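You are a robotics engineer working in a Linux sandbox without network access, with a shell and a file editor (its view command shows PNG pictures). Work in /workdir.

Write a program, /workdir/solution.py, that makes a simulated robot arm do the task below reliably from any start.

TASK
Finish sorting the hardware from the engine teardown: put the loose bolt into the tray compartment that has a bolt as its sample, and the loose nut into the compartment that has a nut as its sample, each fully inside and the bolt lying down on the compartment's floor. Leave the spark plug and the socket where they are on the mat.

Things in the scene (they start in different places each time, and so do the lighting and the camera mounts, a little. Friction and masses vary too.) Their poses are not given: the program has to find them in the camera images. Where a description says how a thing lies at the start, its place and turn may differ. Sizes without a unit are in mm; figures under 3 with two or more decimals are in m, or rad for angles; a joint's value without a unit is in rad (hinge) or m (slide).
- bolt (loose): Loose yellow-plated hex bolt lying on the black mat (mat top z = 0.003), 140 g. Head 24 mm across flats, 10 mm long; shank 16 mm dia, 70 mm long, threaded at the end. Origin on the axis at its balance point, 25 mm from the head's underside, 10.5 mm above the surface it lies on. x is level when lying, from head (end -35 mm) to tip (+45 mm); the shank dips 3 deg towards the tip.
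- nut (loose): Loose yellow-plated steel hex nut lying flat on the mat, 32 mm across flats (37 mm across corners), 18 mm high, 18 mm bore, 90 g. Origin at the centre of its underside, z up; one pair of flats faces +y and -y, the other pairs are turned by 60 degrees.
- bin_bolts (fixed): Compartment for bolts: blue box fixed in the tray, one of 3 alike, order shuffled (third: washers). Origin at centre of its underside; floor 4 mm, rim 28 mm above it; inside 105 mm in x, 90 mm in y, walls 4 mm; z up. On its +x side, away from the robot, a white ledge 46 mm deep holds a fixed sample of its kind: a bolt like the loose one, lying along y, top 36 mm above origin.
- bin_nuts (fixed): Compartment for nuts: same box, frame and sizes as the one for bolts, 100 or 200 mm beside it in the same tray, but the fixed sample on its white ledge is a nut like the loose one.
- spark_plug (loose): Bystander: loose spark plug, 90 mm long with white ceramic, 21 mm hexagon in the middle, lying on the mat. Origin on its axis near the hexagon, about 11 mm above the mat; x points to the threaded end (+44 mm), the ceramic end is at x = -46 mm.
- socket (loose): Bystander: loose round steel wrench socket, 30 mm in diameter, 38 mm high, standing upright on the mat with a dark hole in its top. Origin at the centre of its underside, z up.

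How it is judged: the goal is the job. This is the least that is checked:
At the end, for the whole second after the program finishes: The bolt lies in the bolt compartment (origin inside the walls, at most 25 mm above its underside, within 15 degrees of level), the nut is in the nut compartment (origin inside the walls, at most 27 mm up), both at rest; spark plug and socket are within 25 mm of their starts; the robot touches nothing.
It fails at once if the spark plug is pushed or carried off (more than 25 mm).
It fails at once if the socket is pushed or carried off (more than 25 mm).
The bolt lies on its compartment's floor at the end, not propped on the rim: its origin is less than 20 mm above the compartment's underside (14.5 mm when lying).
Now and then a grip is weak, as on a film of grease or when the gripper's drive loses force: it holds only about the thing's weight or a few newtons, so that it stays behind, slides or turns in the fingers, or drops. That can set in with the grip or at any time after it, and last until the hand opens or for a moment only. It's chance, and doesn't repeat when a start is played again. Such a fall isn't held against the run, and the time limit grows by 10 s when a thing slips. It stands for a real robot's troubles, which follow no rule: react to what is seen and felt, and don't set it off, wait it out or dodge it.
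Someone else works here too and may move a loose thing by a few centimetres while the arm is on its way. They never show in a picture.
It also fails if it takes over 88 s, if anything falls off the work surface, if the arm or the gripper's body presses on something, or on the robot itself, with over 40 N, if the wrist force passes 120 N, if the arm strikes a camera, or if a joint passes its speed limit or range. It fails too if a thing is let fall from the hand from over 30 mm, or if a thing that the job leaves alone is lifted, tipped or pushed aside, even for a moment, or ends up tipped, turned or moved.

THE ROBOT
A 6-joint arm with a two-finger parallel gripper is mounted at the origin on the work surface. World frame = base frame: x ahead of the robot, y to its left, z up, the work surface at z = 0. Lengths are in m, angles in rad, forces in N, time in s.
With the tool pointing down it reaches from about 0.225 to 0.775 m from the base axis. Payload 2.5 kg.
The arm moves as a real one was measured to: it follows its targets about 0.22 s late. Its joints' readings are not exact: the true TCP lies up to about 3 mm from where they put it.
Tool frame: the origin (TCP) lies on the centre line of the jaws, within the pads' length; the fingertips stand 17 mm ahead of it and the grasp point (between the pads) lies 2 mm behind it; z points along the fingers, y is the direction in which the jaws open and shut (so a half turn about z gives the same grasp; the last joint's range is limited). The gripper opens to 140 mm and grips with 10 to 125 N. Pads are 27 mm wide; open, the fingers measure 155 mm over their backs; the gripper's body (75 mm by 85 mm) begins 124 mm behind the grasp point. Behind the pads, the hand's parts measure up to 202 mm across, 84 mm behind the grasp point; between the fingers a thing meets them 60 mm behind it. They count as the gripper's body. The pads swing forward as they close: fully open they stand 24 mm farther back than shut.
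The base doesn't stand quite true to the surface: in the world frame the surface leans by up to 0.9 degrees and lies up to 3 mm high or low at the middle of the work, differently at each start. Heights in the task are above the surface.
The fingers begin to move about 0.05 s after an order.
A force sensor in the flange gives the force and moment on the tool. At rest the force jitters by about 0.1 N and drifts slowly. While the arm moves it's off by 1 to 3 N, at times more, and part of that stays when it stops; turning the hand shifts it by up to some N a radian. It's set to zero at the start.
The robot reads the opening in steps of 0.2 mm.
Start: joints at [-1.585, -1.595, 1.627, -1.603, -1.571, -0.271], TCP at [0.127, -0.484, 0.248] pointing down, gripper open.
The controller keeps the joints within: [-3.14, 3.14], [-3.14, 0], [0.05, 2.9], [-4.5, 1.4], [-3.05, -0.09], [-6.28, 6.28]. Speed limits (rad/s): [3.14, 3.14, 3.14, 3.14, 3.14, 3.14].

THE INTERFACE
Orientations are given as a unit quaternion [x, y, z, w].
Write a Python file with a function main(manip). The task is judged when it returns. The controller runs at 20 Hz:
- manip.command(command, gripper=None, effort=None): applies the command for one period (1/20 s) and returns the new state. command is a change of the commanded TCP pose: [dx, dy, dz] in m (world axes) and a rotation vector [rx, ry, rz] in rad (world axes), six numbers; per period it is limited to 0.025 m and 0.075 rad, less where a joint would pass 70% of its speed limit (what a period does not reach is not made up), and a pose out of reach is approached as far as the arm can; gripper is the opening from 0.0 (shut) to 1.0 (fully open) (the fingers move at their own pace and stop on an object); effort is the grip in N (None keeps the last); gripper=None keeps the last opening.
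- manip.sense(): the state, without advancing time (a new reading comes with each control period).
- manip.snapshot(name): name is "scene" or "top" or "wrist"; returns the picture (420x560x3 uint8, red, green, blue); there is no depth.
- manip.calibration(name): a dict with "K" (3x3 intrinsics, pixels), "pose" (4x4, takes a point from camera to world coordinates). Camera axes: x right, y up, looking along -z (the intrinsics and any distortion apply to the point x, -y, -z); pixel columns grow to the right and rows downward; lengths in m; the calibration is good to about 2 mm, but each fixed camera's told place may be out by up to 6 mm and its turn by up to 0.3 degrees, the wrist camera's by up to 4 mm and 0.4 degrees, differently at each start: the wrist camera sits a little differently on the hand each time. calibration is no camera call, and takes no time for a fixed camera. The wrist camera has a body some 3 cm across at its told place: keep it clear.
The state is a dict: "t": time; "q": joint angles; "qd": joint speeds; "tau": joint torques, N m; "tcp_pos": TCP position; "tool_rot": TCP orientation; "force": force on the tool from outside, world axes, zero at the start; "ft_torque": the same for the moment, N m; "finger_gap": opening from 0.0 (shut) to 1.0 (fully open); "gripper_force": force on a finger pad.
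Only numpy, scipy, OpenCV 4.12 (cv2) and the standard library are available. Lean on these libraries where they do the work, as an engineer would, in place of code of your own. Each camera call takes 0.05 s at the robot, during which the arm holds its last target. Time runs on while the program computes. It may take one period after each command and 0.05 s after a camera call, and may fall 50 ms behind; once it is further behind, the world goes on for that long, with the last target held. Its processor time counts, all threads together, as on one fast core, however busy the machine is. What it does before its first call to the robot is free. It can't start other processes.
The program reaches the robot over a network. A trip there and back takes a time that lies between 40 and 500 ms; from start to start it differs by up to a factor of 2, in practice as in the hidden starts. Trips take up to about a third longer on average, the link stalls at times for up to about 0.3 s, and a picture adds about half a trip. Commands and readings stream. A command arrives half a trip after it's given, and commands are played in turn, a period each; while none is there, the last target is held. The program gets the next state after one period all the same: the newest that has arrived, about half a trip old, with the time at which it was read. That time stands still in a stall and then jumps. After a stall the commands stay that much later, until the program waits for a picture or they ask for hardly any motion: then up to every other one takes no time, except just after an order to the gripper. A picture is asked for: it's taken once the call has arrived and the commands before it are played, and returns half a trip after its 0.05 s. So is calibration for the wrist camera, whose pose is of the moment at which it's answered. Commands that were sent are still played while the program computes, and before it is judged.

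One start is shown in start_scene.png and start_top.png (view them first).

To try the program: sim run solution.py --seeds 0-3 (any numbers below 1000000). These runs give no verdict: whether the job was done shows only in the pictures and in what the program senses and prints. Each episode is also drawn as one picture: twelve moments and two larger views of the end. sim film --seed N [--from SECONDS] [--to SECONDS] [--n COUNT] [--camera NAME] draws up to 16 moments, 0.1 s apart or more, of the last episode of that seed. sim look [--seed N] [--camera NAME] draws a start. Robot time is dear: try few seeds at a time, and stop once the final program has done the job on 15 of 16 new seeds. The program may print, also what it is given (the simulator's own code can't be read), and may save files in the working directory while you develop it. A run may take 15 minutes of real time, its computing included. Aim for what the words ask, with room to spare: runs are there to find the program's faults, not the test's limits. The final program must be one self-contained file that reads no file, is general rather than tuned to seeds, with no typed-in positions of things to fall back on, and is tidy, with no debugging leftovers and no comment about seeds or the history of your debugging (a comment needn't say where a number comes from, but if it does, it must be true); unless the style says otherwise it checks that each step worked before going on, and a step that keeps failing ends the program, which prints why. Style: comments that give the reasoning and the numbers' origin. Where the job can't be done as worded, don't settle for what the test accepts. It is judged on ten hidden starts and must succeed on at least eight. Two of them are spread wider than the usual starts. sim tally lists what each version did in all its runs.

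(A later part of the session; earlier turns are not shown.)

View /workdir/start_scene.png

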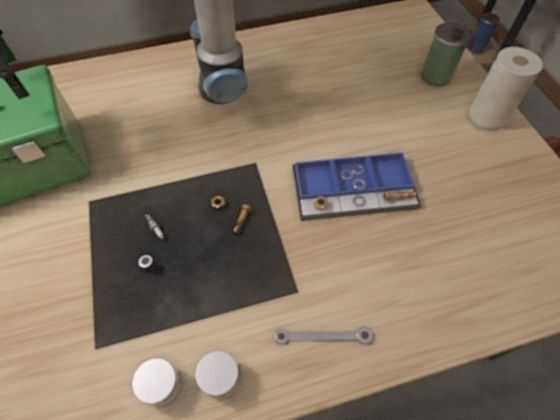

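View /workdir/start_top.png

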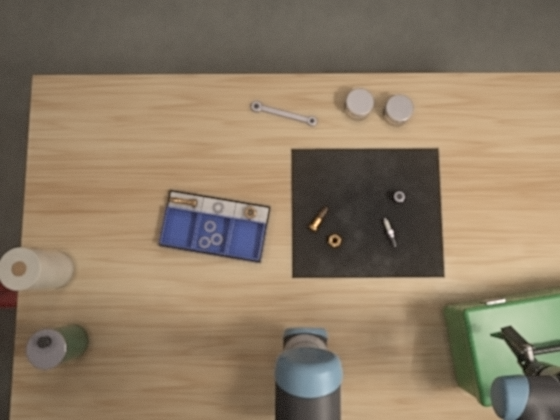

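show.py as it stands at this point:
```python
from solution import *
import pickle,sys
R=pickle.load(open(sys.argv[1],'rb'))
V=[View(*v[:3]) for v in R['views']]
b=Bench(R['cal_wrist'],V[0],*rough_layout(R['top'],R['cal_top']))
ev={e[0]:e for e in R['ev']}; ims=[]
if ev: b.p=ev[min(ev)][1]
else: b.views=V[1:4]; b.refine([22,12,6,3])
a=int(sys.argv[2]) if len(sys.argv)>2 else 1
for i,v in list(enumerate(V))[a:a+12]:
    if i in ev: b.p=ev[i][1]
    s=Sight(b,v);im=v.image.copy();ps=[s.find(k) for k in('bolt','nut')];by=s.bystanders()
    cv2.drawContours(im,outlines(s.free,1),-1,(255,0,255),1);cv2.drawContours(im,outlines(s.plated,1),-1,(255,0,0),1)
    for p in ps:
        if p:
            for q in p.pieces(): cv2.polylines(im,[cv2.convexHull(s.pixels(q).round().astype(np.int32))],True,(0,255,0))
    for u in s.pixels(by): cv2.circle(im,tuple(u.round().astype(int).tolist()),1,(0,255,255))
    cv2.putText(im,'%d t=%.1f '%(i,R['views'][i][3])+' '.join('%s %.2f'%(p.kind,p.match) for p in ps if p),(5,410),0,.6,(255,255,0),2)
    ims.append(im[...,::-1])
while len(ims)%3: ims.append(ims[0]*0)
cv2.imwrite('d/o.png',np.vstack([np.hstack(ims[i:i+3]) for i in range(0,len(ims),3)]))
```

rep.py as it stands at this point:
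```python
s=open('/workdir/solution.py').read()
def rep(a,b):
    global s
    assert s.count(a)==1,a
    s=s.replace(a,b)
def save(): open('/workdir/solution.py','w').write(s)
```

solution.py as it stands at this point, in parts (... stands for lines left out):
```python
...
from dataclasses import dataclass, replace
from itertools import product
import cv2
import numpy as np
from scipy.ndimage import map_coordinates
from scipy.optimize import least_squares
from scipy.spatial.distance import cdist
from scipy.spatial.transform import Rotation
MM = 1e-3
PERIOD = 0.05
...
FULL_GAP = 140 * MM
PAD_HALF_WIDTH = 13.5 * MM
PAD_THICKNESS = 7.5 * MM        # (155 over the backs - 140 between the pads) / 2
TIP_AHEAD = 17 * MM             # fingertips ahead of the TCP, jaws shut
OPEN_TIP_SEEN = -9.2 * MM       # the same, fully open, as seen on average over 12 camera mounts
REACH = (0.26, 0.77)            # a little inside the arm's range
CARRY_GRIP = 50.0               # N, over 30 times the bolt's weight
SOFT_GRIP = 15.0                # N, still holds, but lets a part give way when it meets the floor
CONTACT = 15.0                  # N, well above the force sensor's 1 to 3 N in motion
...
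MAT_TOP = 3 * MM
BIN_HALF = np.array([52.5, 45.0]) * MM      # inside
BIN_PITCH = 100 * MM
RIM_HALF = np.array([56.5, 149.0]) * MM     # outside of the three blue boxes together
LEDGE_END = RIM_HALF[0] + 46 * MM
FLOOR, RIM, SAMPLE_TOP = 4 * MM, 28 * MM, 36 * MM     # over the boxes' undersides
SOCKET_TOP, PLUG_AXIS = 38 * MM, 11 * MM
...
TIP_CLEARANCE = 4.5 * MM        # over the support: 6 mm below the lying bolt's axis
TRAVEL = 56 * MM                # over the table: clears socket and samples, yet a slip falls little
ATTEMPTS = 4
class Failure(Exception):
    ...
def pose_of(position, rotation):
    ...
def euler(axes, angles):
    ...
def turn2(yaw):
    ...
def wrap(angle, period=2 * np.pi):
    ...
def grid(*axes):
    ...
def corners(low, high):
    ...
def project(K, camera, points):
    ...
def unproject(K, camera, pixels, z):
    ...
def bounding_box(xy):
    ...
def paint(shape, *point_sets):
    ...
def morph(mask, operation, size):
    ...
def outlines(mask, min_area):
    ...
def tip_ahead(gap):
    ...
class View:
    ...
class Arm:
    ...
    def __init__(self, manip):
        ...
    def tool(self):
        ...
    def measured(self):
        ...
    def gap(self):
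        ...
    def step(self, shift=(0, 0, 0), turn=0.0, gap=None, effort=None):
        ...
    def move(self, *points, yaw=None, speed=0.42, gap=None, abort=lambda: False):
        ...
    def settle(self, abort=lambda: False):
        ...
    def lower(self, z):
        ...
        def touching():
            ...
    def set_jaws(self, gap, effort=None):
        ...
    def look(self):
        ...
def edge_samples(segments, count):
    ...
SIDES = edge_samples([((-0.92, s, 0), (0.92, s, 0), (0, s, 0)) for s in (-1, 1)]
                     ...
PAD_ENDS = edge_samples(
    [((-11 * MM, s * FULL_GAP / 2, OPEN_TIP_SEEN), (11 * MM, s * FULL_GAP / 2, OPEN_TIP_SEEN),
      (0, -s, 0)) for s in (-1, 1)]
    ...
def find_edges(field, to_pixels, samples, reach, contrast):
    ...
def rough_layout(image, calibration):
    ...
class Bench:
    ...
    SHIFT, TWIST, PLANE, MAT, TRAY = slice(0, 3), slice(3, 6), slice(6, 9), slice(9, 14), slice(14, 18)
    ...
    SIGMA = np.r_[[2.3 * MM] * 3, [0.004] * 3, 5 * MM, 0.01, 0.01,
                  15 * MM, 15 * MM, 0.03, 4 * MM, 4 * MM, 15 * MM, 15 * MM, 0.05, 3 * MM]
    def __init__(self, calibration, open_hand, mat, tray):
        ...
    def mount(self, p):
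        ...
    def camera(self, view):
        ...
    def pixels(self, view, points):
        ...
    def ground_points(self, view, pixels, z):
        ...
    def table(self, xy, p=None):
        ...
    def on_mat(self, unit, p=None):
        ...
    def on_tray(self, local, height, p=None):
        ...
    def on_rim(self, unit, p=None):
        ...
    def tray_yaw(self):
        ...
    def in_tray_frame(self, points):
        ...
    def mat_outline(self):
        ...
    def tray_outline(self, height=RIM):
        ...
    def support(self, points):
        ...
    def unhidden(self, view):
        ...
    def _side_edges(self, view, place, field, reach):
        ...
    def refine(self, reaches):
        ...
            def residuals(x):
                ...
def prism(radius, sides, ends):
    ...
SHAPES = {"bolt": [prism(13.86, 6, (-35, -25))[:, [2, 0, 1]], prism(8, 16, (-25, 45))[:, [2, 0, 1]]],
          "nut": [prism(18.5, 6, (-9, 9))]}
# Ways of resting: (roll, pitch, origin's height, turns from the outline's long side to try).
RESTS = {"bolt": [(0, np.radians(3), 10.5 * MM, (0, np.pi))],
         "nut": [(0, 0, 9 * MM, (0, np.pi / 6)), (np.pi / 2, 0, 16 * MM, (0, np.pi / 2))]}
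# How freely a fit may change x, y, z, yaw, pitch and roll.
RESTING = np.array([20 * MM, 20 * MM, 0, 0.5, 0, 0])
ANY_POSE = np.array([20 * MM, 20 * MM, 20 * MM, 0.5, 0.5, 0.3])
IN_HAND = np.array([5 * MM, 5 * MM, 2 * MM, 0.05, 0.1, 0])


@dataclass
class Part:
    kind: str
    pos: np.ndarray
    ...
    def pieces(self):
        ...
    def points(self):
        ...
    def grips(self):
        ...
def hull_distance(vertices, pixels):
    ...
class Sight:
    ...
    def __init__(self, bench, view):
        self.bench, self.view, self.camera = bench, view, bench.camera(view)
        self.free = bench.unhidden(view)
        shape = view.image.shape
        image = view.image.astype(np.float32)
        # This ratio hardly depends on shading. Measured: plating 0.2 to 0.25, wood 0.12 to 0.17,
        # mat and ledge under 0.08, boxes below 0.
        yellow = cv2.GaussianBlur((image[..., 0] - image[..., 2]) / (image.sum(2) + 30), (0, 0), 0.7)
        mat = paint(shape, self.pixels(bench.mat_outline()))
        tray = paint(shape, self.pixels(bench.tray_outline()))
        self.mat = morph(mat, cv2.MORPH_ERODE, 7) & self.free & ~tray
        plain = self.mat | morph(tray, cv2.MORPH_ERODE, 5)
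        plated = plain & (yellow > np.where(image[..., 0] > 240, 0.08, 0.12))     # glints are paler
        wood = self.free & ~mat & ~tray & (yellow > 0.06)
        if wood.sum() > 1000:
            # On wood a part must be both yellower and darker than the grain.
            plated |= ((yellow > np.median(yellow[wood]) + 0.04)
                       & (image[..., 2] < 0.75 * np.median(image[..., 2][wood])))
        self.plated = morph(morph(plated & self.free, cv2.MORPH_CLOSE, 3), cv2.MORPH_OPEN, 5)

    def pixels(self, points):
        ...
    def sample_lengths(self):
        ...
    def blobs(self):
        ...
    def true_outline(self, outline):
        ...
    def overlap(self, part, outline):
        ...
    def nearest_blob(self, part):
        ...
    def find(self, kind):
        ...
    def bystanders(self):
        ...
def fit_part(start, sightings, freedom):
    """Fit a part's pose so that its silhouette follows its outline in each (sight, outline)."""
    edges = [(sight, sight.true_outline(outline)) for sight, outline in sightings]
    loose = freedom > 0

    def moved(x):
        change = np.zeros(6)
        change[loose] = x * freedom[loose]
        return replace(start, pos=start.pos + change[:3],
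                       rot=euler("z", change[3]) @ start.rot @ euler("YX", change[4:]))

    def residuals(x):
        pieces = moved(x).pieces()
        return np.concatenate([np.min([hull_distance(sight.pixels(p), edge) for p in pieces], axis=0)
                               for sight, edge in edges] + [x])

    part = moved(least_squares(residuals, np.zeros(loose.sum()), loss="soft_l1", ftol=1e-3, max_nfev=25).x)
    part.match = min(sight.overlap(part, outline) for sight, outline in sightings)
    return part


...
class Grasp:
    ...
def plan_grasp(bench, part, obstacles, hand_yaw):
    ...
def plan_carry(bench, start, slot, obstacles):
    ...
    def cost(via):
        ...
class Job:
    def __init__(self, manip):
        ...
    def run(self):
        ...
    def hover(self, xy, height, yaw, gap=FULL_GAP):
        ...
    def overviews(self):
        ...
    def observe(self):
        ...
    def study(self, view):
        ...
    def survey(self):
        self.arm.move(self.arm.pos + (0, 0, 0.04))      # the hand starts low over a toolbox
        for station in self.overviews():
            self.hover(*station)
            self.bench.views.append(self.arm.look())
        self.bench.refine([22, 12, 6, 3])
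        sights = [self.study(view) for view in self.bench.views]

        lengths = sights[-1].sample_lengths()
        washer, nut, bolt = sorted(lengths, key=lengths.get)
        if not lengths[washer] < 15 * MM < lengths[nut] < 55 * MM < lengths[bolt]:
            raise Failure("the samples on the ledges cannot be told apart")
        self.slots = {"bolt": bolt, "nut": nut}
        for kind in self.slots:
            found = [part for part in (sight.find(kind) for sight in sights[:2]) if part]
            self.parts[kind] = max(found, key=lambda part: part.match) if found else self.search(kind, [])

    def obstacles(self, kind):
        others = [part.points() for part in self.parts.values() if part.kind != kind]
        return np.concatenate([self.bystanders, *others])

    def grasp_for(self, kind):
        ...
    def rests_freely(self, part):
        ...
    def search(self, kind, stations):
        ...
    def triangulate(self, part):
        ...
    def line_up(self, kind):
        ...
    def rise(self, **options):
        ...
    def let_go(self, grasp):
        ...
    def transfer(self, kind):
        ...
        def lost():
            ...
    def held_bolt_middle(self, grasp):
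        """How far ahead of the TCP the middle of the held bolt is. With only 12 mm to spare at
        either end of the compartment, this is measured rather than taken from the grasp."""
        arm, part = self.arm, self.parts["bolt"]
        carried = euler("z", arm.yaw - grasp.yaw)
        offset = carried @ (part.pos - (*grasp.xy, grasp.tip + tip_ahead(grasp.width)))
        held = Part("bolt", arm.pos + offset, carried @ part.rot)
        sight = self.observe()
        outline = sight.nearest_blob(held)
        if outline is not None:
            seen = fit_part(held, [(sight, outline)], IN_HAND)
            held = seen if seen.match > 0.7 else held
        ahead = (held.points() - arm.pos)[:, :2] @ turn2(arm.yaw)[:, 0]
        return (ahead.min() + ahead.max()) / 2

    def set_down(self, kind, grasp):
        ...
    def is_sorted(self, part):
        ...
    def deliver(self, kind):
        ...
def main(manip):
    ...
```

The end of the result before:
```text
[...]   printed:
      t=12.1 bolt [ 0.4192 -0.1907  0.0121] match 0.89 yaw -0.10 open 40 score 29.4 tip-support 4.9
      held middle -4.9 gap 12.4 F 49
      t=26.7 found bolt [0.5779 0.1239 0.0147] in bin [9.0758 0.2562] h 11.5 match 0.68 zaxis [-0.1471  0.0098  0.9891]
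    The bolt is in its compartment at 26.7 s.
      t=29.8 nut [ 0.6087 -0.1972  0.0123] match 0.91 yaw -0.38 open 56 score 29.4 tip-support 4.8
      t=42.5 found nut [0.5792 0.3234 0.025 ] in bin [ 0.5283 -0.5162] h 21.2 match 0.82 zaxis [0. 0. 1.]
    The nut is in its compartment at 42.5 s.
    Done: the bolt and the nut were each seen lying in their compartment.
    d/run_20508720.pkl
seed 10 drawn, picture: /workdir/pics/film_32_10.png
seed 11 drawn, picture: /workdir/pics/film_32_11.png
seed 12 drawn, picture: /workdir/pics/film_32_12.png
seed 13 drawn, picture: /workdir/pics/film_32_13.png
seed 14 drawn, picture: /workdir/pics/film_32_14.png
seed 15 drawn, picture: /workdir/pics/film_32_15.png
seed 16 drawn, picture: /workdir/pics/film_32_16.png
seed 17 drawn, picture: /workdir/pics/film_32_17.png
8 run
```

```bash
cd /workdir; python3 show.py d/run_20497023.pkl; cp d/o.png d/o1.png;  python3 show.py d/run_20437282.pkl; python3 - <<'E'
import pickle,cv2,numpy as np
rows=[]
for f in('20457409','20443263','20502720','20497023','20524321'):
    R=pickle.load(open(f'd/run_{f}.pkl','rb'))
    i=[k for k,v in enumerate(R['views']) if v[2]<.02][0]
    rows.append(np.vstack([R['views'][i][0][130:290,250:370],R['views'][i+1][0][55:215,220:340]]))
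cv2.imwrite('d/o2.png',cv2.resize(np.hstack(rows)[...,::-1],None,fx=3,fy=3,interpolation=cv2.INTER_CUBIC))
E
```

View /workdir/d/o1.png

View /workdir/d/o2.png

View /workdir/d/o.png

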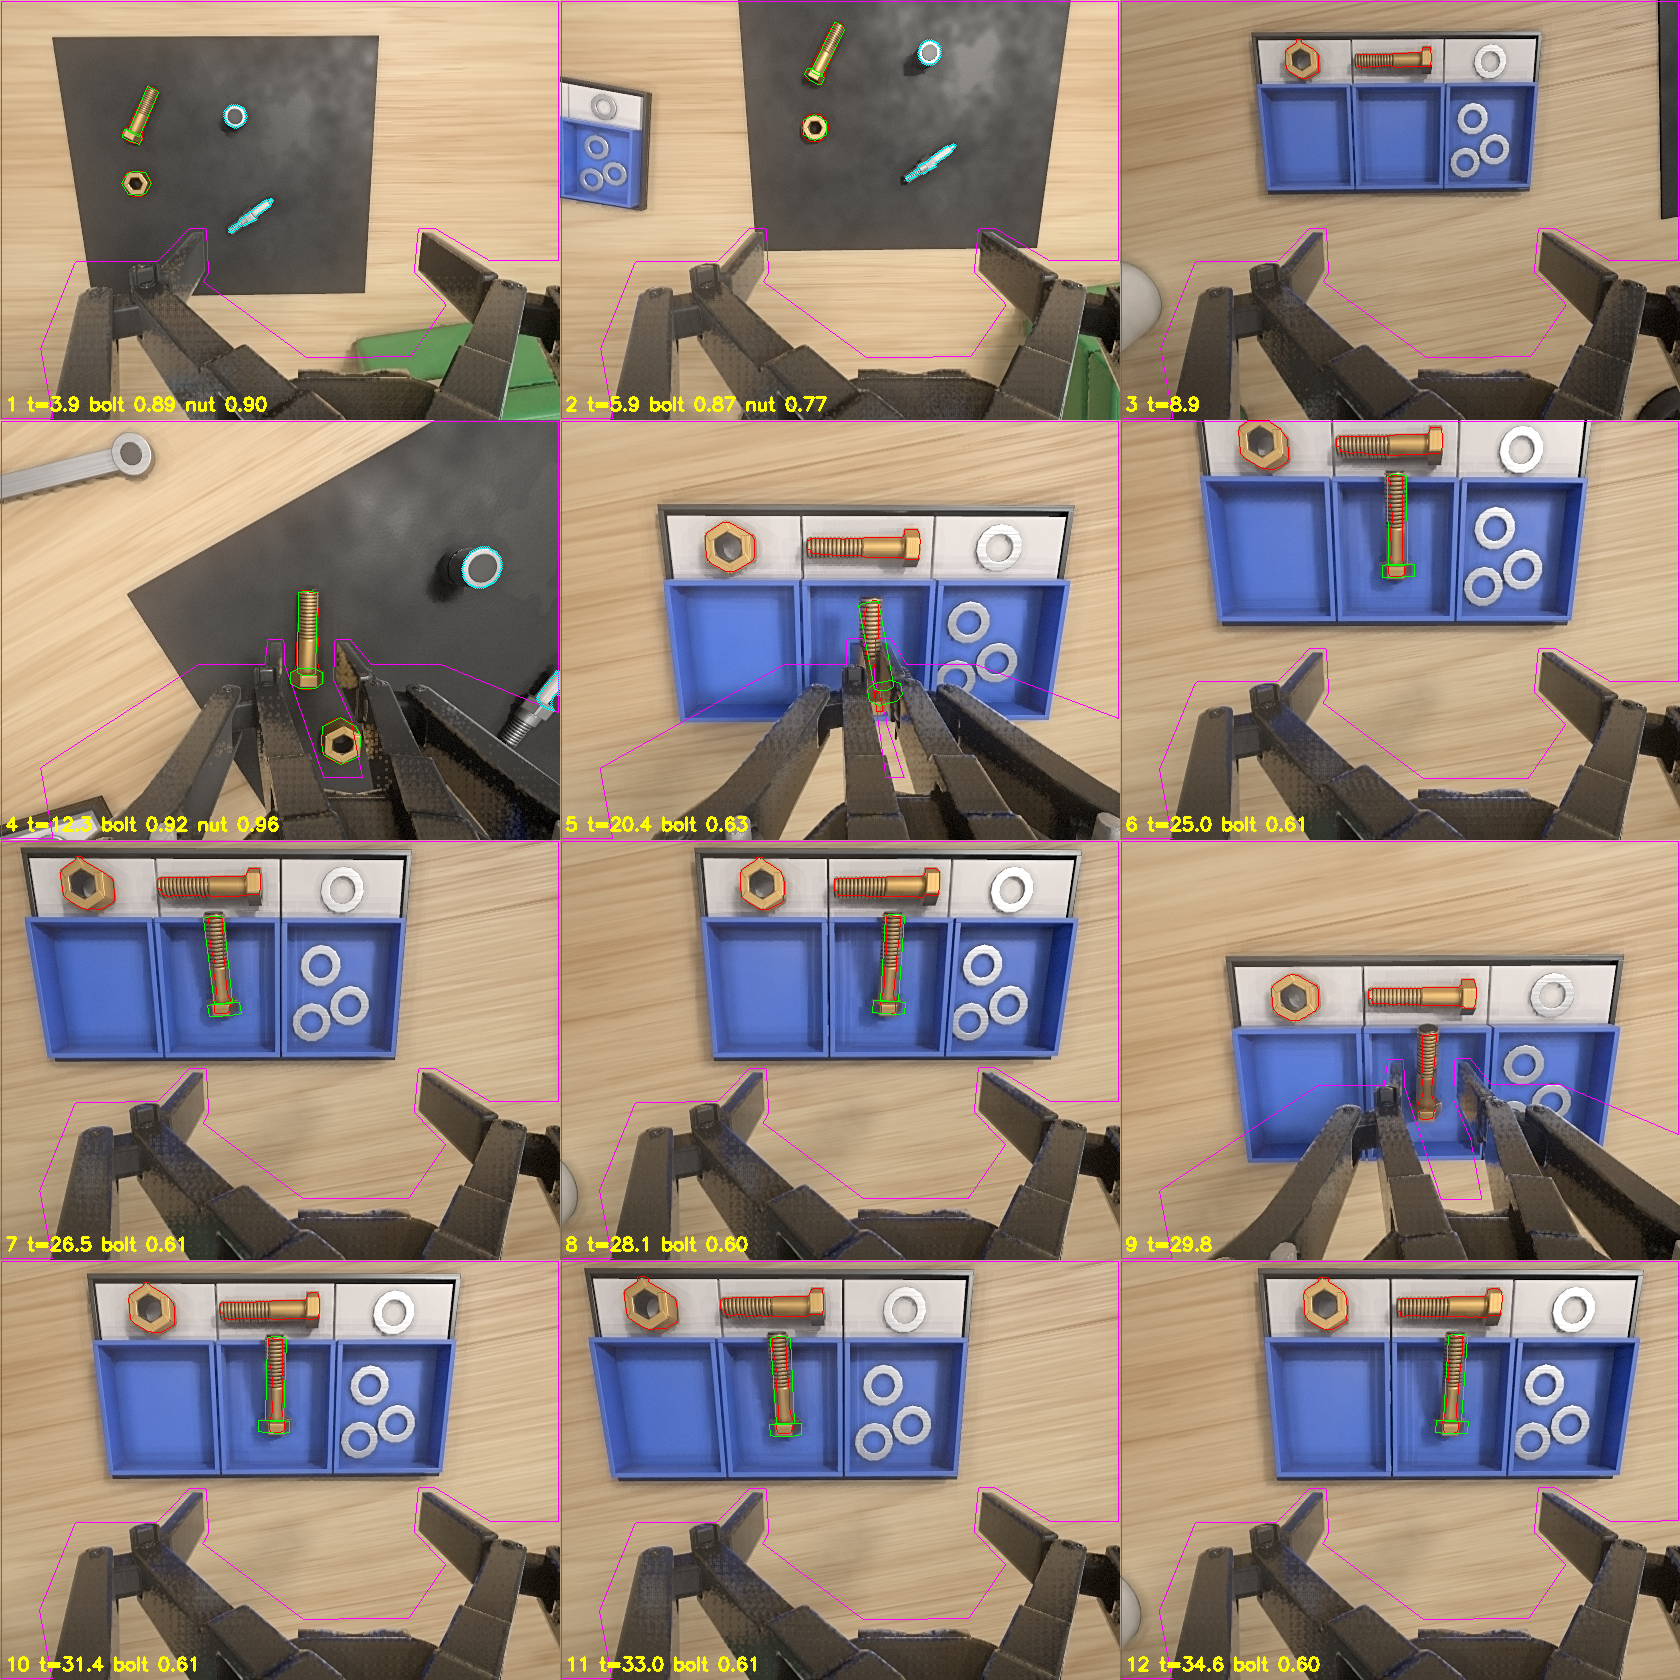

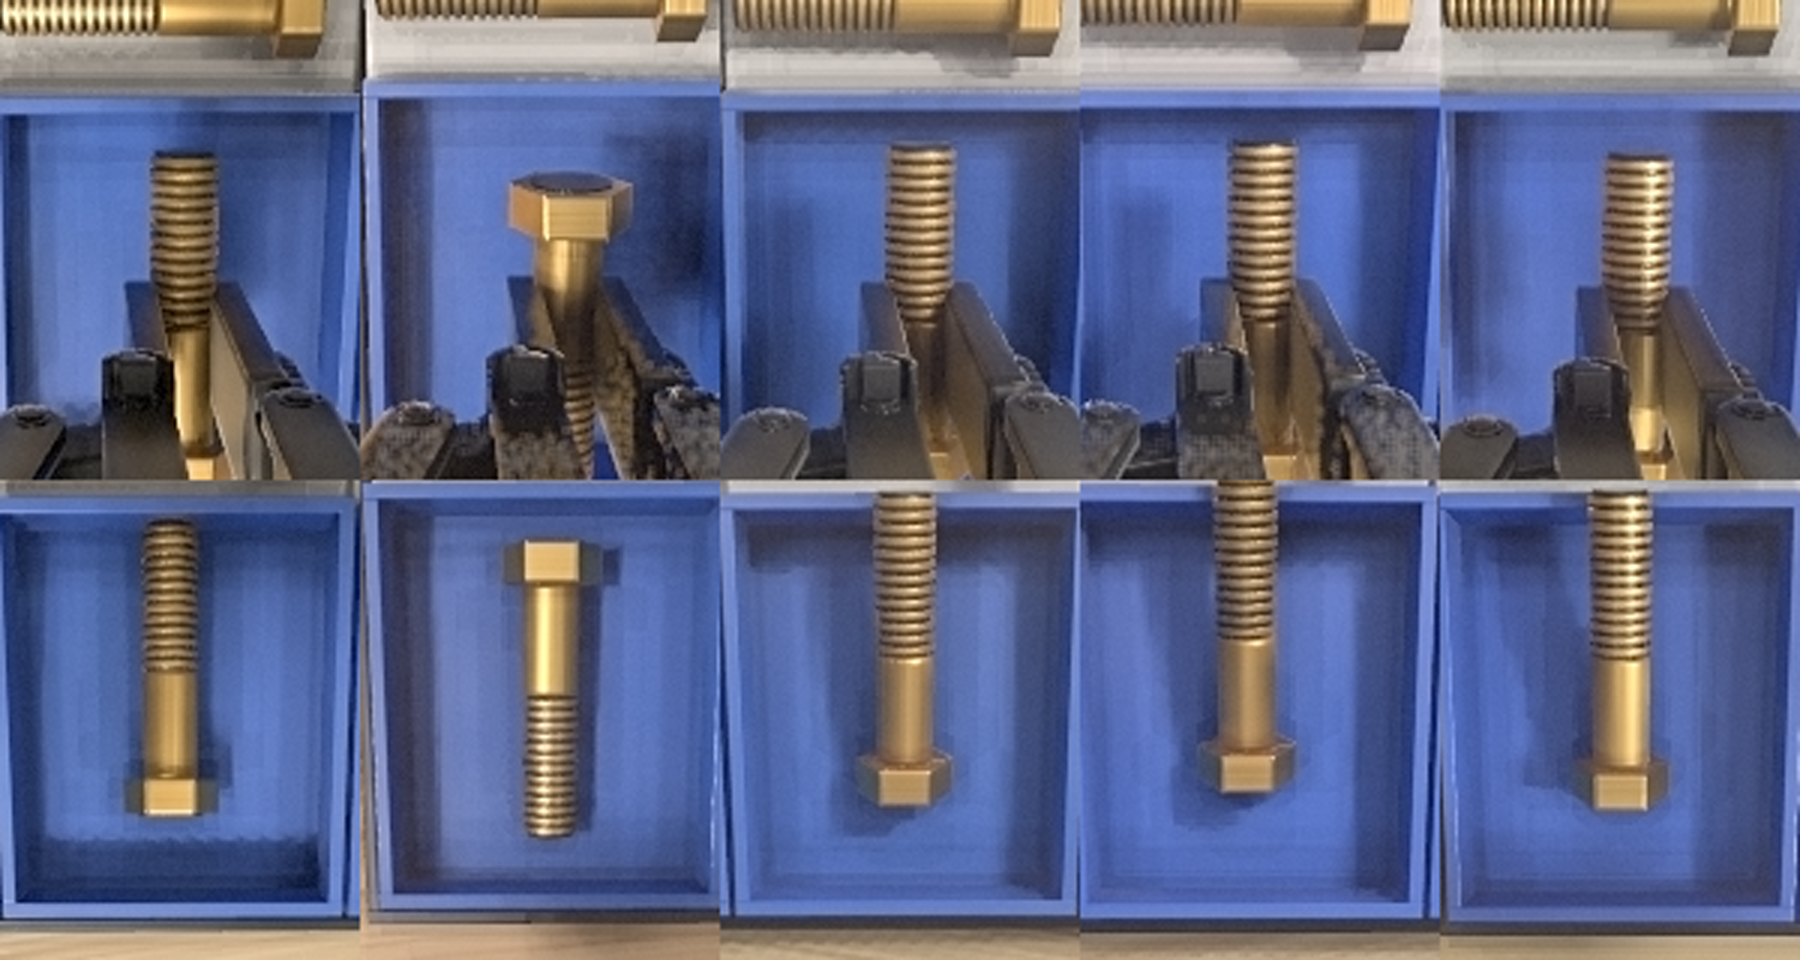

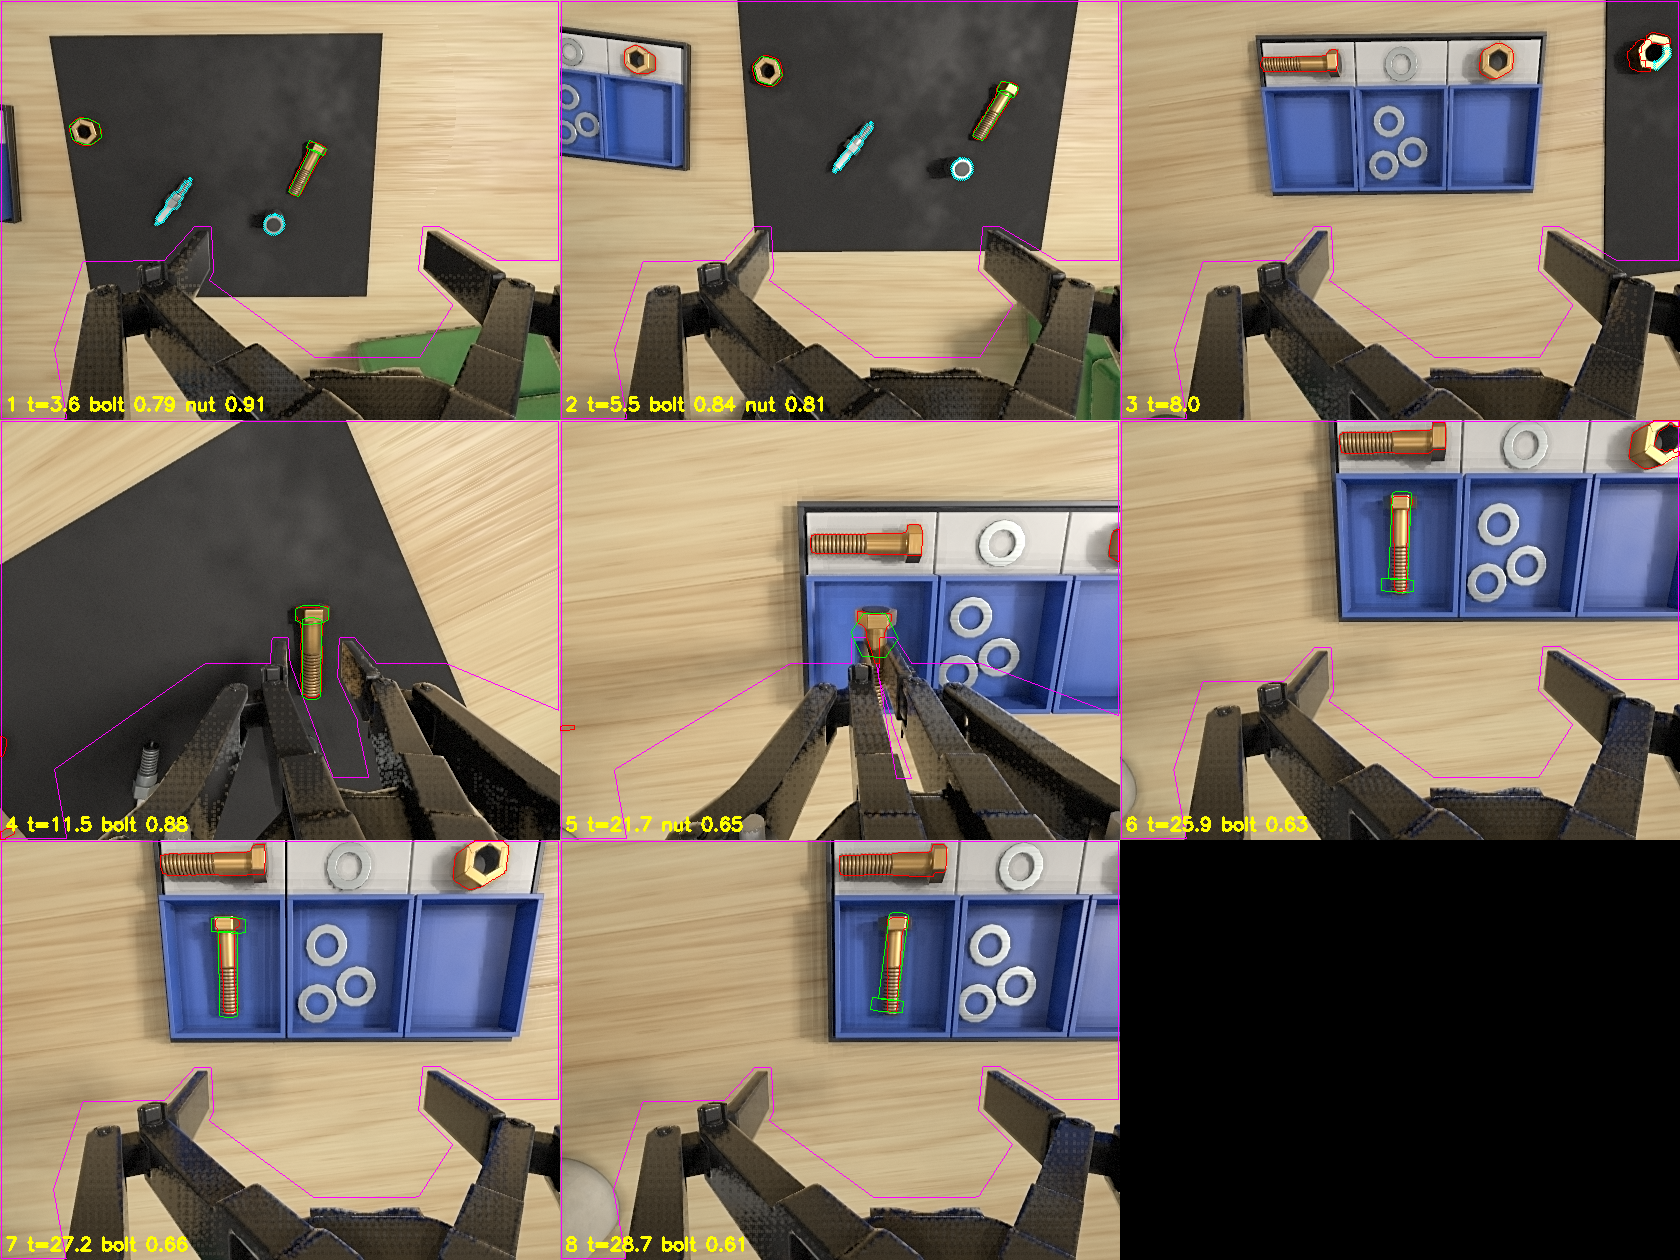

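```bash
cd /workdir; python3 - <<'E'
import pickle,numpy as np
np.set_printoptions(linewidth=220)
R=pickle.load(open('d/run_20437282.pkl','rb'));im=R['views'][3][0].astype(int)
print(im[52,512:556:2].T);print(im[40,520:552:2].T);print(R['views'][2][0][143,288:304].T)
R=pickle.load(open('d/run_20443263.pkl','rb'));im=R['views'][6][0].astype(float)
r=(im[...,0]-im[...,2])/(im.sum(2)+30);print(np.round(r[82,262:306:2],2));print(np.round(r[150,270:298],2))
E
python3 - <<'E'
from rep import *
rep("""        plated = plain & (yellow > np.where(image[..., 0] > 240, 0.08, 0.12))     # glints are paler
""","""        plated = plain & (yellow > 0.12)
""")
rep("""        self.plated = morph(morph(plated & self.free, cv2.MORPH_CLOSE, 3), cv2.MORPH_OPEN, 5)
""","""        plated = morph(plated & self.free, cv2.MORPH_OPEN, 2)
        # Plating loses its colour in a glint, and in a box, whose blue its flanks mirror. Such
        # pixels count only next to true plating, or washers and ceramic would count too.
        boxes = morph(paint(shape, self.pixels(bench.on_rim(corners((-1, -1), (1, 1))))), cv2.MORPH_ERODE, 3)
        glint = plain & (image[..., 0] > 245) & (image[..., 0] - image[..., 2] > 12)
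        pale = (glint | boxes & (yellow > -0.07)) & self.free
        core = morph(plated, cv2.MORPH_OPEN, 3) & plain
        for _ in range(8):
            core = morph(core, cv2.MORPH_DILATE, 3) & (pale | plated)
        self.plated = morph(morph(plated | core, cv2.MORPH_CLOSE, 3), cv2.MORPH_OPEN, 5)
""")
rep("plated = morph(plated & self.free, cv2.MORPH_OPEN, 2)","plated &= self.free")
rep("IN_HAND = np.array([5 * MM, 5 * MM, 2 * MM, 0.05, 0.1, 0])","IN_HAND = np.array([5 * MM, 5 * MM, 0, 0, 0, 0])")
rep("""    loose = freedom > 0

    def moved(x):
        change = np.zeros(6)
        change[loose] = x * freedom[loose]
""","""    loose = freedom > 0

    def moved(x):
        change = np.zeros(6)
        change[loose] = x[1:] * freedom[loose]
""")
rep("""        pieces = moved(x).pieces()
        return np.concatenate([np.min([hull_distance(sight.pixels(p), edge) for p in pieces], axis=0)
                               for sight, edge in edges] + [x])

    part = moved(least_squares(residuals, np.zeros(loose.sum()), loss="soft_l1", ftol=1e-3, max_nfev=25).x)
""","""        # x[0] takes up an outline that is a pixel or so too fat or thin, lest the pose does.
        pieces = moved(x).pieces()
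        return np.concatenate([np.min([hull_distance(sight.pixels(p), edge) for p in pieces], axis=0) - x[0]
                               for sight, edge in edges] + [x])

    part = moved(least_squares(residuals, np.zeros(1 + loose.sum()), loss="soft_l1", ftol=1e-3, max_nfev=25).x)
""")
rep("""        self.mat = morph(mat, cv2.MORPH_ERODE, 7) & self.free & ~tray
        plain = self.mat | morph(tray, cv2.MORPH_ERODE, 5)
""","""        self.mat = morph(mat, cv2.MORPH_ERODE, 7) & self.free & ~tray
        plain = self.mat | morph(tray, cv2.MORPH_ERODE, 5)
""")
rep("""        sights = [self.study(view) for view in self.bench.views]

        lengths = sights[-1].sample_lengths()
""","""        sights = [self.study(view) for view in self.bench.views[:2]]

        lengths = Sight(self.bench, self.bench.views[2]).sample_lengths()
""")
rep("for sight in sights[:2])","for sight in sights)")
rep("""        others = [part.points() for part in self.parts.values() if part.kind != kind]
        return np.concatenate([self.bystanders, *others])
""","""        \"\"\"Points on all other loose things. What seems to lie on the part itself is a glint.\"\"\"
        others = [part.points() for part in self.parts.values() if part.kind != kind]
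        outline = hull_distance(self.parts[kind].points()[:, :2], self.bystanders[:, :2])
        return np.concatenate([self.bystanders[outline > 3 * MM], *others])
""")
rep("""        ahead = (held.points()""","""        ahead = (held.points()""")
save()
E
cat > t3.py <<'E'
from solution import *
import pickle,sys,glob
np.set_printoptions(precision=2,suppress=True,linewidth=170)
ims=[]
for f in ('20457409','20453967','20437282','20443263','20502720','20497023','20524321','20508720'):
    R=pickle.load(open(f'd/run_{f}.pkl','rb'));V=[View(*v[:3]) for v in R['views']]
    b=Bench(R['cal_wrist'],V[0],*rough_layout(R['top'],R['cal_top']));ev={e[0]:e for e in R['ev']}
    i=[k for k,v in enumerate(V) if v.gap<.02][0];b.p=ev[i-1][1]
    p=Sight(b,V[i-1]).find('bolt');T0,T1=V[i-1].tool,V[i].tool
    rot=T1[:3,:3]@T0[:3,:3].T@p.rot; held=Part('bolt',T1[:3,3]+(0,0,6*MM-tip_ahead(.016)),rot);b.p=ev[i][1]
    s=Sight(b,V[i]);h=fit_part(held,[(s,s.nearest_blob(held))],IN_HAND)
    print(f,'held shift',(h.pos-held.pos)@T1[:3,:3]/MM,round(h.match,2),end=' ')
    s2=Sight(b,V[i+1]);q=s2.find('bolt');print('bin',b.in_tray_frame(q.pos)/MM,round(q.match,2),end=' ')
    if f!='20443263':
        ss=[Sight(b,V[k]) for k in(i+2,i+3)];sg=[(x,x.nearest_blob(q)) for x in ss]
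        z=max((fit_part(replace(q,rot=euler("z",t)@q.rot@euler("y",pp)),sg,ANY_POSE) for t in(0,np.pi) for pp in(-.3,.3)),key=lambda p:p.match)
        print('stereo',b.in_tray_frame(z.pos)/MM,'h %.1f'%((z.pos[2]-b.on_tray((0,0),FLOOR)[0,2]-b.table(z.pos)+b.table(b.p[14:16]))/MM),z.rot[2],round(z.match,2))
    else: print()
    col=[]
    for x,pp,(r,c) in((s,h,(150,255)),(s2,q,(50,225))):
        im=x.view.image.copy();cv2.drawContours(im,outlines(x.plated,1),-1,(255,0,0),1)
        for w in pp.pieces(): cv2.polylines(im,[cv2.convexHull(x.pixels(w).round().astype(np.int32))],True,(0,255,0))
        col.append(im[r:r+150,c:c+110,::-1])
    ims.append(np.vstack(col))
cv2.imwrite('d/o.png',cv2.resize(np.hstack(ims),None,fx=2,fy=2))
E
OMP_NUM_THREADS=1 python3 t3.py
```

View /workdir/d/o.png

```text
[[ 35  39  41  80 255 255 255   0   6  15   0   0   0   0   0  39 157 253 255 164  41  48]
 [ 22  22  22  61 255 255 255   0   5  15   0   0   0   0   0  33 147 245 255 155  35  46]
 [ 10   6   0  17 204 195 226   0   1  14   0   0   1   0   0  17 106 185 207 118  21  42]]
[[ 22  24  16 248 255 255 255 255 255 255 255 255 255 248 255  36]
 [ 15  15   3 236 255 246 251 255 255 255 255 255 255 238 246  31]
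 [  6   0   0 187 205 180 188 205 203 199 196 193 192 177 204  14]]
[[ 66  62 118 207 217 214 157 185 237 255 234 195 155 134 123  95]
 [ 62  59 116 206 217 215 158 186 239 255 236 197 157 135 124  95]
 [ 52  49 107 198 209 208 151 180 232 250 230 190 151 130 119  91]]
[0.09 0.09 0.1  0.09 0.09 0.09 0.1  0.09 0.09 0.09 0.1  0.1  0.09 0.09 0.1  0.1  0.09 0.1  0.1  0.1  0.09 0.09]
[0.02 0.02 0.02 0.02 0.02 0.02 0.02 0.02 0.02 0.02 0.02 0.02 0.02 0.02 0.02 0.02 0.02 0.02 0.02 0.02 0.02 0.02 0.02 0.02 0.02 0.02 0.02 0.02]
20457409 held shift [-1.29  0.78  0.  ] 0.79 bin [[7.57 0.46]] 0.9 stereo [[7.78 0.26]] h 9.4 [-0.01  0.43  0.9 ] 0.91
20453967 held shift [-0.32  0.64  0.  ] 0.8 bin [[   7.18 -100.13]] 0.87 stereo [[   6.91 -100.06]] h 8.9 [-0.   -0.51  0.86] 0.89
20437282 held shift [ 0.71  0.83 -0.  ] 0.84 bin [[ 8.75 99.67]] 0.89 stereo [[ 8.65 99.7 ]] h 10.7 [-0.05 -0.05  1.  ] 0.87
20443263 held shift [ 0.45 -0.1  -0.  ] 0.89 bin [[ 9.04 99.98]] 0.92 
20502720 held shift [ 1.57 -0.05 -0.  ] 0.83 bin [[11.87 -0.24]] 0.88 stereo [[11.05 -0.35]] h 19.8 [0.34 0.47 0.82] 0.91
20497023 held shift [ 1.34  0.14 -0.  ] 0.75 bin [[13.97  0.44]] 0.89 stereo [[13.67  0.05]] h 19.9 [ 0.35 -0.52  0.78] 0.87
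20524321 held shift [0.06 0.5  0.  ] 0.81 bin [[12.03 99.67]] 0.91 stereo [[11.25 99.56]] h 20.2 [ 0.3  -0.18  0.94] 0.9
20508720 held shift [ 0.35  0.89 -0.  ] 0.78 bin [[   7.49 -100.29]] 0.89 stereo [[   7.52 -100.08]] h 8.4 [-0.03 -0.33  0.94] 0.9
```

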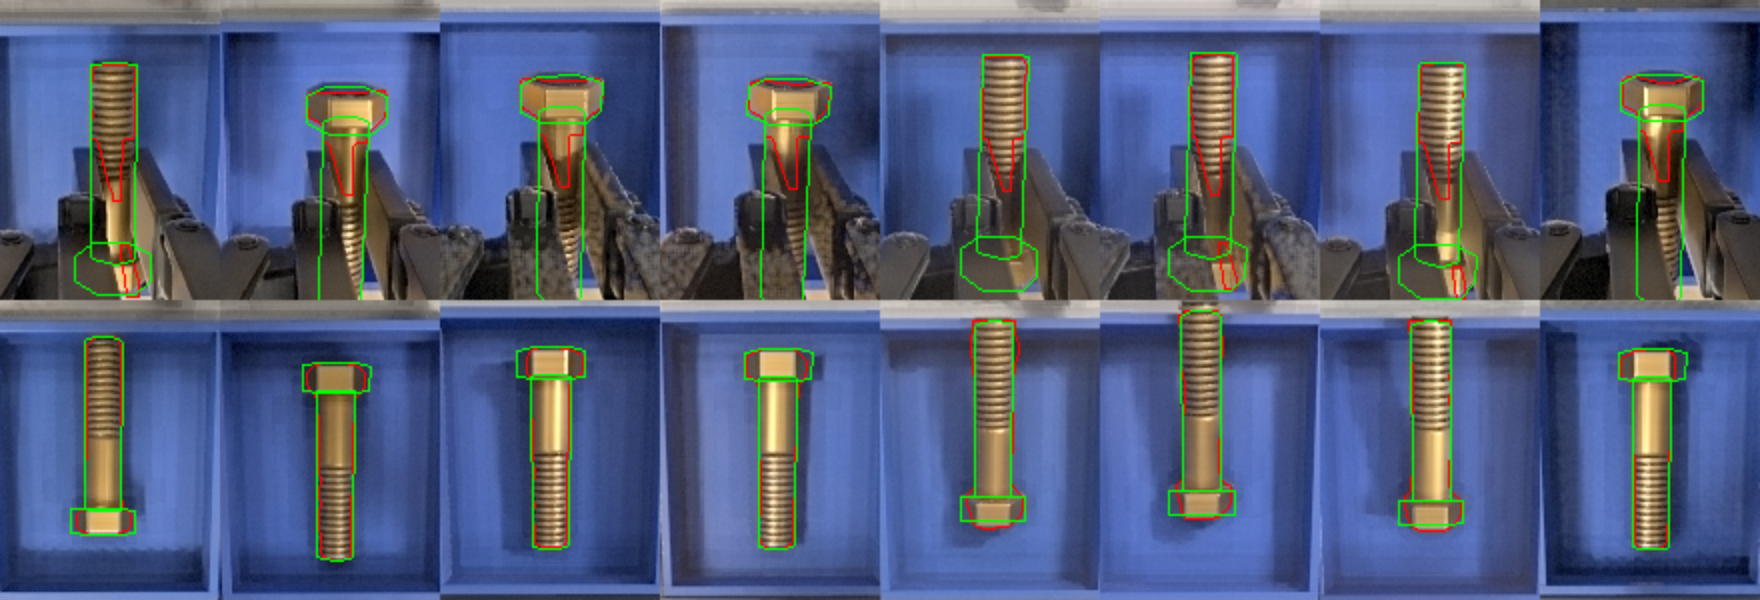

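```bash
cd /workdir; . mk.sh; mk 0 {}; sim run dev.py --seeds 12-13 | grep -v drawn;  sim run dev.py --seeds 18-23 | grep -v drawn
```

```text
seed 12: ran (40.47 s, 0.46 s of it while the program computed)
  peaks (forces smoothed over 0.04 s; joint_speed as a share of its limit): {'wrist_N': 7.86, 'joint_speed': 0.31}
  printed:
      t=11.7 bolt [ 0.5483 -0.3268  0.0188] match 0.87 yaw -0.45 open 40 score 29.3 tip-support 4.9
      held middle -4.1 gap 12.4 F 49
      t=25.9 found bolt [0.5672 0.3685 0.0212] in bin [ 6.3061 -0.5968] h 22.5 match 0.88 zaxis [-0.0523  0.      0.9986]
    The bolt is in its compartment at 25.9 s.
      t=28.5 nut [ 0.6013 -0.0092  0.0153] match 0.92 yaw 0.16 open 56 score 29.3 tip-support 5.0
      t=38.9 found nut [0.5374 0.1714 0.0211] in bin [1.1396 0.3858] h 19.7 match 0.95 zaxis [0. 0. 1.]
    The nut is in its compartment at 38.9 s.
    Done: the bolt and the nut were each seen lying in their compartment.
    d/run_20775753.pkl
seed 13: ran (38.1 s, 0.69 s of it while the program computed)
  peaks (forces smoothed over 0.04 s; joint_speed as a share of its limit): {'wrist_N': 7.53, 'joint_speed': 0.31}; upsets: ['bolt was moved 32 mm at 5.7 s']
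  printed:
      t=11.4 bolt [ 0.5133 -0.0771  0.0138] match 0.86 yaw 0.17 open 40 score 29.9 tip-support 4.6
      held middle -3.8 gap 12.4 F 49
      t=22.4 found bolt [0.6214 0.3673 0.0225] in bin [6.2036 0.1771] h 21.1 match 0.92 zaxis [-0.0523  0.      0.9986]
    The bolt is in its compartment at 22.4 s.
      t=25.7 nut [ 0.5491 -0.1737  0.012 ] match 0.89 yaw -0.69 open 56 score 29.5 tip-support 4.7
      t=36.6 found nut [0.6065 0.2681 0.0202] in bin [0.5388 0.0426] h 20.1 match 0.93 zaxis [0. 0. 1.]
    The nut is in its compartment at 36.6 s.
    Done: the bolt and the nut were each seen lying in their compartment.
    d/run_20778408.pkl
2 run
seed 18: ran (50.68 s, 0.79 s of it while the program computed)
  peaks (forces smoothed over 0.04 s; joint_speed as a share of its limit): {'wrist_N': 5.95, 'joint_speed': 0.36}; upsets: ['bolt was moved 35 mm at 9.8 s']
  printed:
      t=11.8 nut [ 0.5633 -0.3142  0.0149] match 0.90 yaw -0.12 open 56 score 29.3 tip-support 4.7
    The nut slipped out of the fingers.
      t=16.9 found nut [ 0.5646 -0.3147  0.0151] in bin [ 241.358  -692.6154] h 11.9 match 0.79 zaxis [0. 0. 1.]
    The nut is not in place yet.
      t=18.7 nut [ 0.5633 -0.3149  0.0151] match 0.91 yaw -0.14 open 56 score 29.5 tip-support 4.8
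      t=32.5 found nut [0.4381 0.4075 0.0221] in bin [ 0.6007 -0.576 ] h 22.3 match 0.96 zaxis [0. 0. 1.]
    The nut is in its compartment at 32.5 s.
      t=37.5 bolt [ 0.5243 -0.2142  0.0161] match 0.88 yaw -0.85 open 40 score 29.4 tip-support 4.9
      held middle -4.3 gap 12.2 F 49
      t=49.2 found bolt [0.4118 0.2094 0.0234] in bin [6.5526 0.3011] h 23.4 match 0.87 zaxis [-0.0523  0.      0.9986]
    The bolt is in its compartment at 49.2 s.
    Done: the bolt and the nut were each seen lying in their compartment.
    d/run_20848078.pkl
seed 19: ran (38.83 s, 0.64 s of it while the program computed)
  peaks (forces smoothed over 0.04 s; joint_speed as a share of its limit): {'wrist_N': 10.36, 'joint_speed': 0.48}
  printed:
      t=10.9 nut [ 0.5013 -0.1629  0.0098] match 0.93 yaw -0.50 open 56 score 29.1 tip-support 5.0
      t=21.3 found nut [0.4814 0.1616 0.0215] in bin [ 1.4839 -0.9484] h 22.7 match 0.95 zaxis [0. 0. 1.]
    The nut is in its compartment at 21.3 s.
      t=25.4 bolt [ 0.4654 -0.2698  0.0118] match 0.95 yaw 0.59 open 24 score -1.8 tip-support 4.7
      held middle -11.1 gap 12.2 F 49
      t=37.4 found bolt [0.5094 0.3606 0.0246] in bin [-4.4748 -0.4664] h 22.9 match 0.92 zaxis [-0.0523  0.      0.9986]
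    The bolt is in its compartment at 37.4 s.
    Done: the bolt and the nut were each seen lying in their compartment.
    d/run_20823423.pkl
seed 20: ran (42.02 s, 0.86 s of it while the program computed)
  peaks (forces smoothed over 0.04 s; joint_speed as a share of its limit): {'wrist_N': 10.03, 'joint_speed': 0.32}; upsets: ['bolt was moved 26 mm at 2.9 s']
  printed:
      t=15.2 nut [ 0.5084 -0.0922  0.0153] match 0.92 yaw -1.11 open 56 score 29.3 tip-support 4.9
      t=25.1 found nut [0.4516 0.116  0.0201] in bin [0.7913 0.2291] h 19.7 match 0.96 zaxis [0. 0. 1.]
    The nut is in its compartment at 25.1 s.
      t=28.2 bolt [ 0.5797 -0.3421  0.0192] match 0.88 yaw -1.45 open 40 score 29.4 tip-support 4.9
      held middle -5.1 gap 12.4 F 49
      t=40.6 found bolt [0.4565 0.2154 0.0197] in bin [ 7.1773 -0.435 ] h 18.1 match 0.89 zaxis [-0.0523  0.      0.9986]
    The bolt is in its compartment at 40.6 s.
    Done: the bolt and the nut were each seen lying in their compartment.
    d/run_20823699.pkl
seed 21: ran (1.63 s)
  peaks (forces smoothed over 0.04 s; joint_speed as a share of its limit): {'wrist_N': 0.02, 'joint_speed': 0.0}
  printed:
    Stopped: the top camera shows no blue tray.
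    d/run_20786056.pkl
seed 22: ran (39.34 s, 0.57 s of it while the program computed)
  peaks (forces smoothed over 0.04 s; joint_speed as a share of its limit): {'wrist_N': 5.54, 'joint_speed': 0.27}
  printed:
      t=11.1 nut [ 0.5817 -0.2501  0.0136] match 0.94 yaw 0.10 open 56 score 29.4 tip-support 4.7
      t=23.7 found nut [0.5399 0.3903 0.0178] in bin [0.907  0.0454] h 16.6 match 0.95 zaxis [0. 0. 1.]
    The nut is in its compartment at 23.7 s.
      t=26.9 bolt [ 0.5795 -0.1469  0.0149] match 0.91 yaw -0.90 open 40 score 29.8 tip-support 4.6
      held middle 5.3 gap 12.2 F 49
      t=37.9 found bolt [0.5404 0.2896 0.0185] in bin [-5.112   0.1126] h 20.5 match 0.90 zaxis [-0.0523  0.      0.9986]
    The bolt is in its compartment at 37.9 s.
    Done: the bolt and the nut were each seen lying in their compartment.
    d/run_20827876.pkl
seed 23: ran (43.55 s, 0.63 s of it while the program computed)
  peaks (forces smoothed over 0.04 s; joint_speed as a share of its limit): {'wrist_N': 7.78, 'joint_speed': 0.35}; upsets: ['bolt was moved 27 mm at 9.6 s']
  printed:
      t=13.4 nut [ 0.508  -0.2787  0.0182] match 0.90 yaw 0.24 open 56 score 29.2 tip-support 5.1
      t=25.9 found nut [0.4691 0.3658 0.02  ] in bin [ 0.8785 -0.3024] h 23.1 match 0.96 zaxis [0. 0. 1.]
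    The nut is in its compartment at 25.9 s.
      t=29.2 bolt [ 0.6203 -0.1454  0.0191] match 0.94 yaw -1.44 open 40 score 29.3 tip-support 5.0
      held middle 5.7 gap 12.4 F 49
      t=42.1 found bolt [0.4334 0.1688 0.0235] in bin [-4.8379  0.4852] h 23.5 match 0.86 zaxis [-0.0523 -0.      0.9986]
    The bolt is in its compartment at 42.1 s.
    Done: the bolt and the nut were each seen lying in their compartment.
    d/run_20874924.pkl
6 run
```

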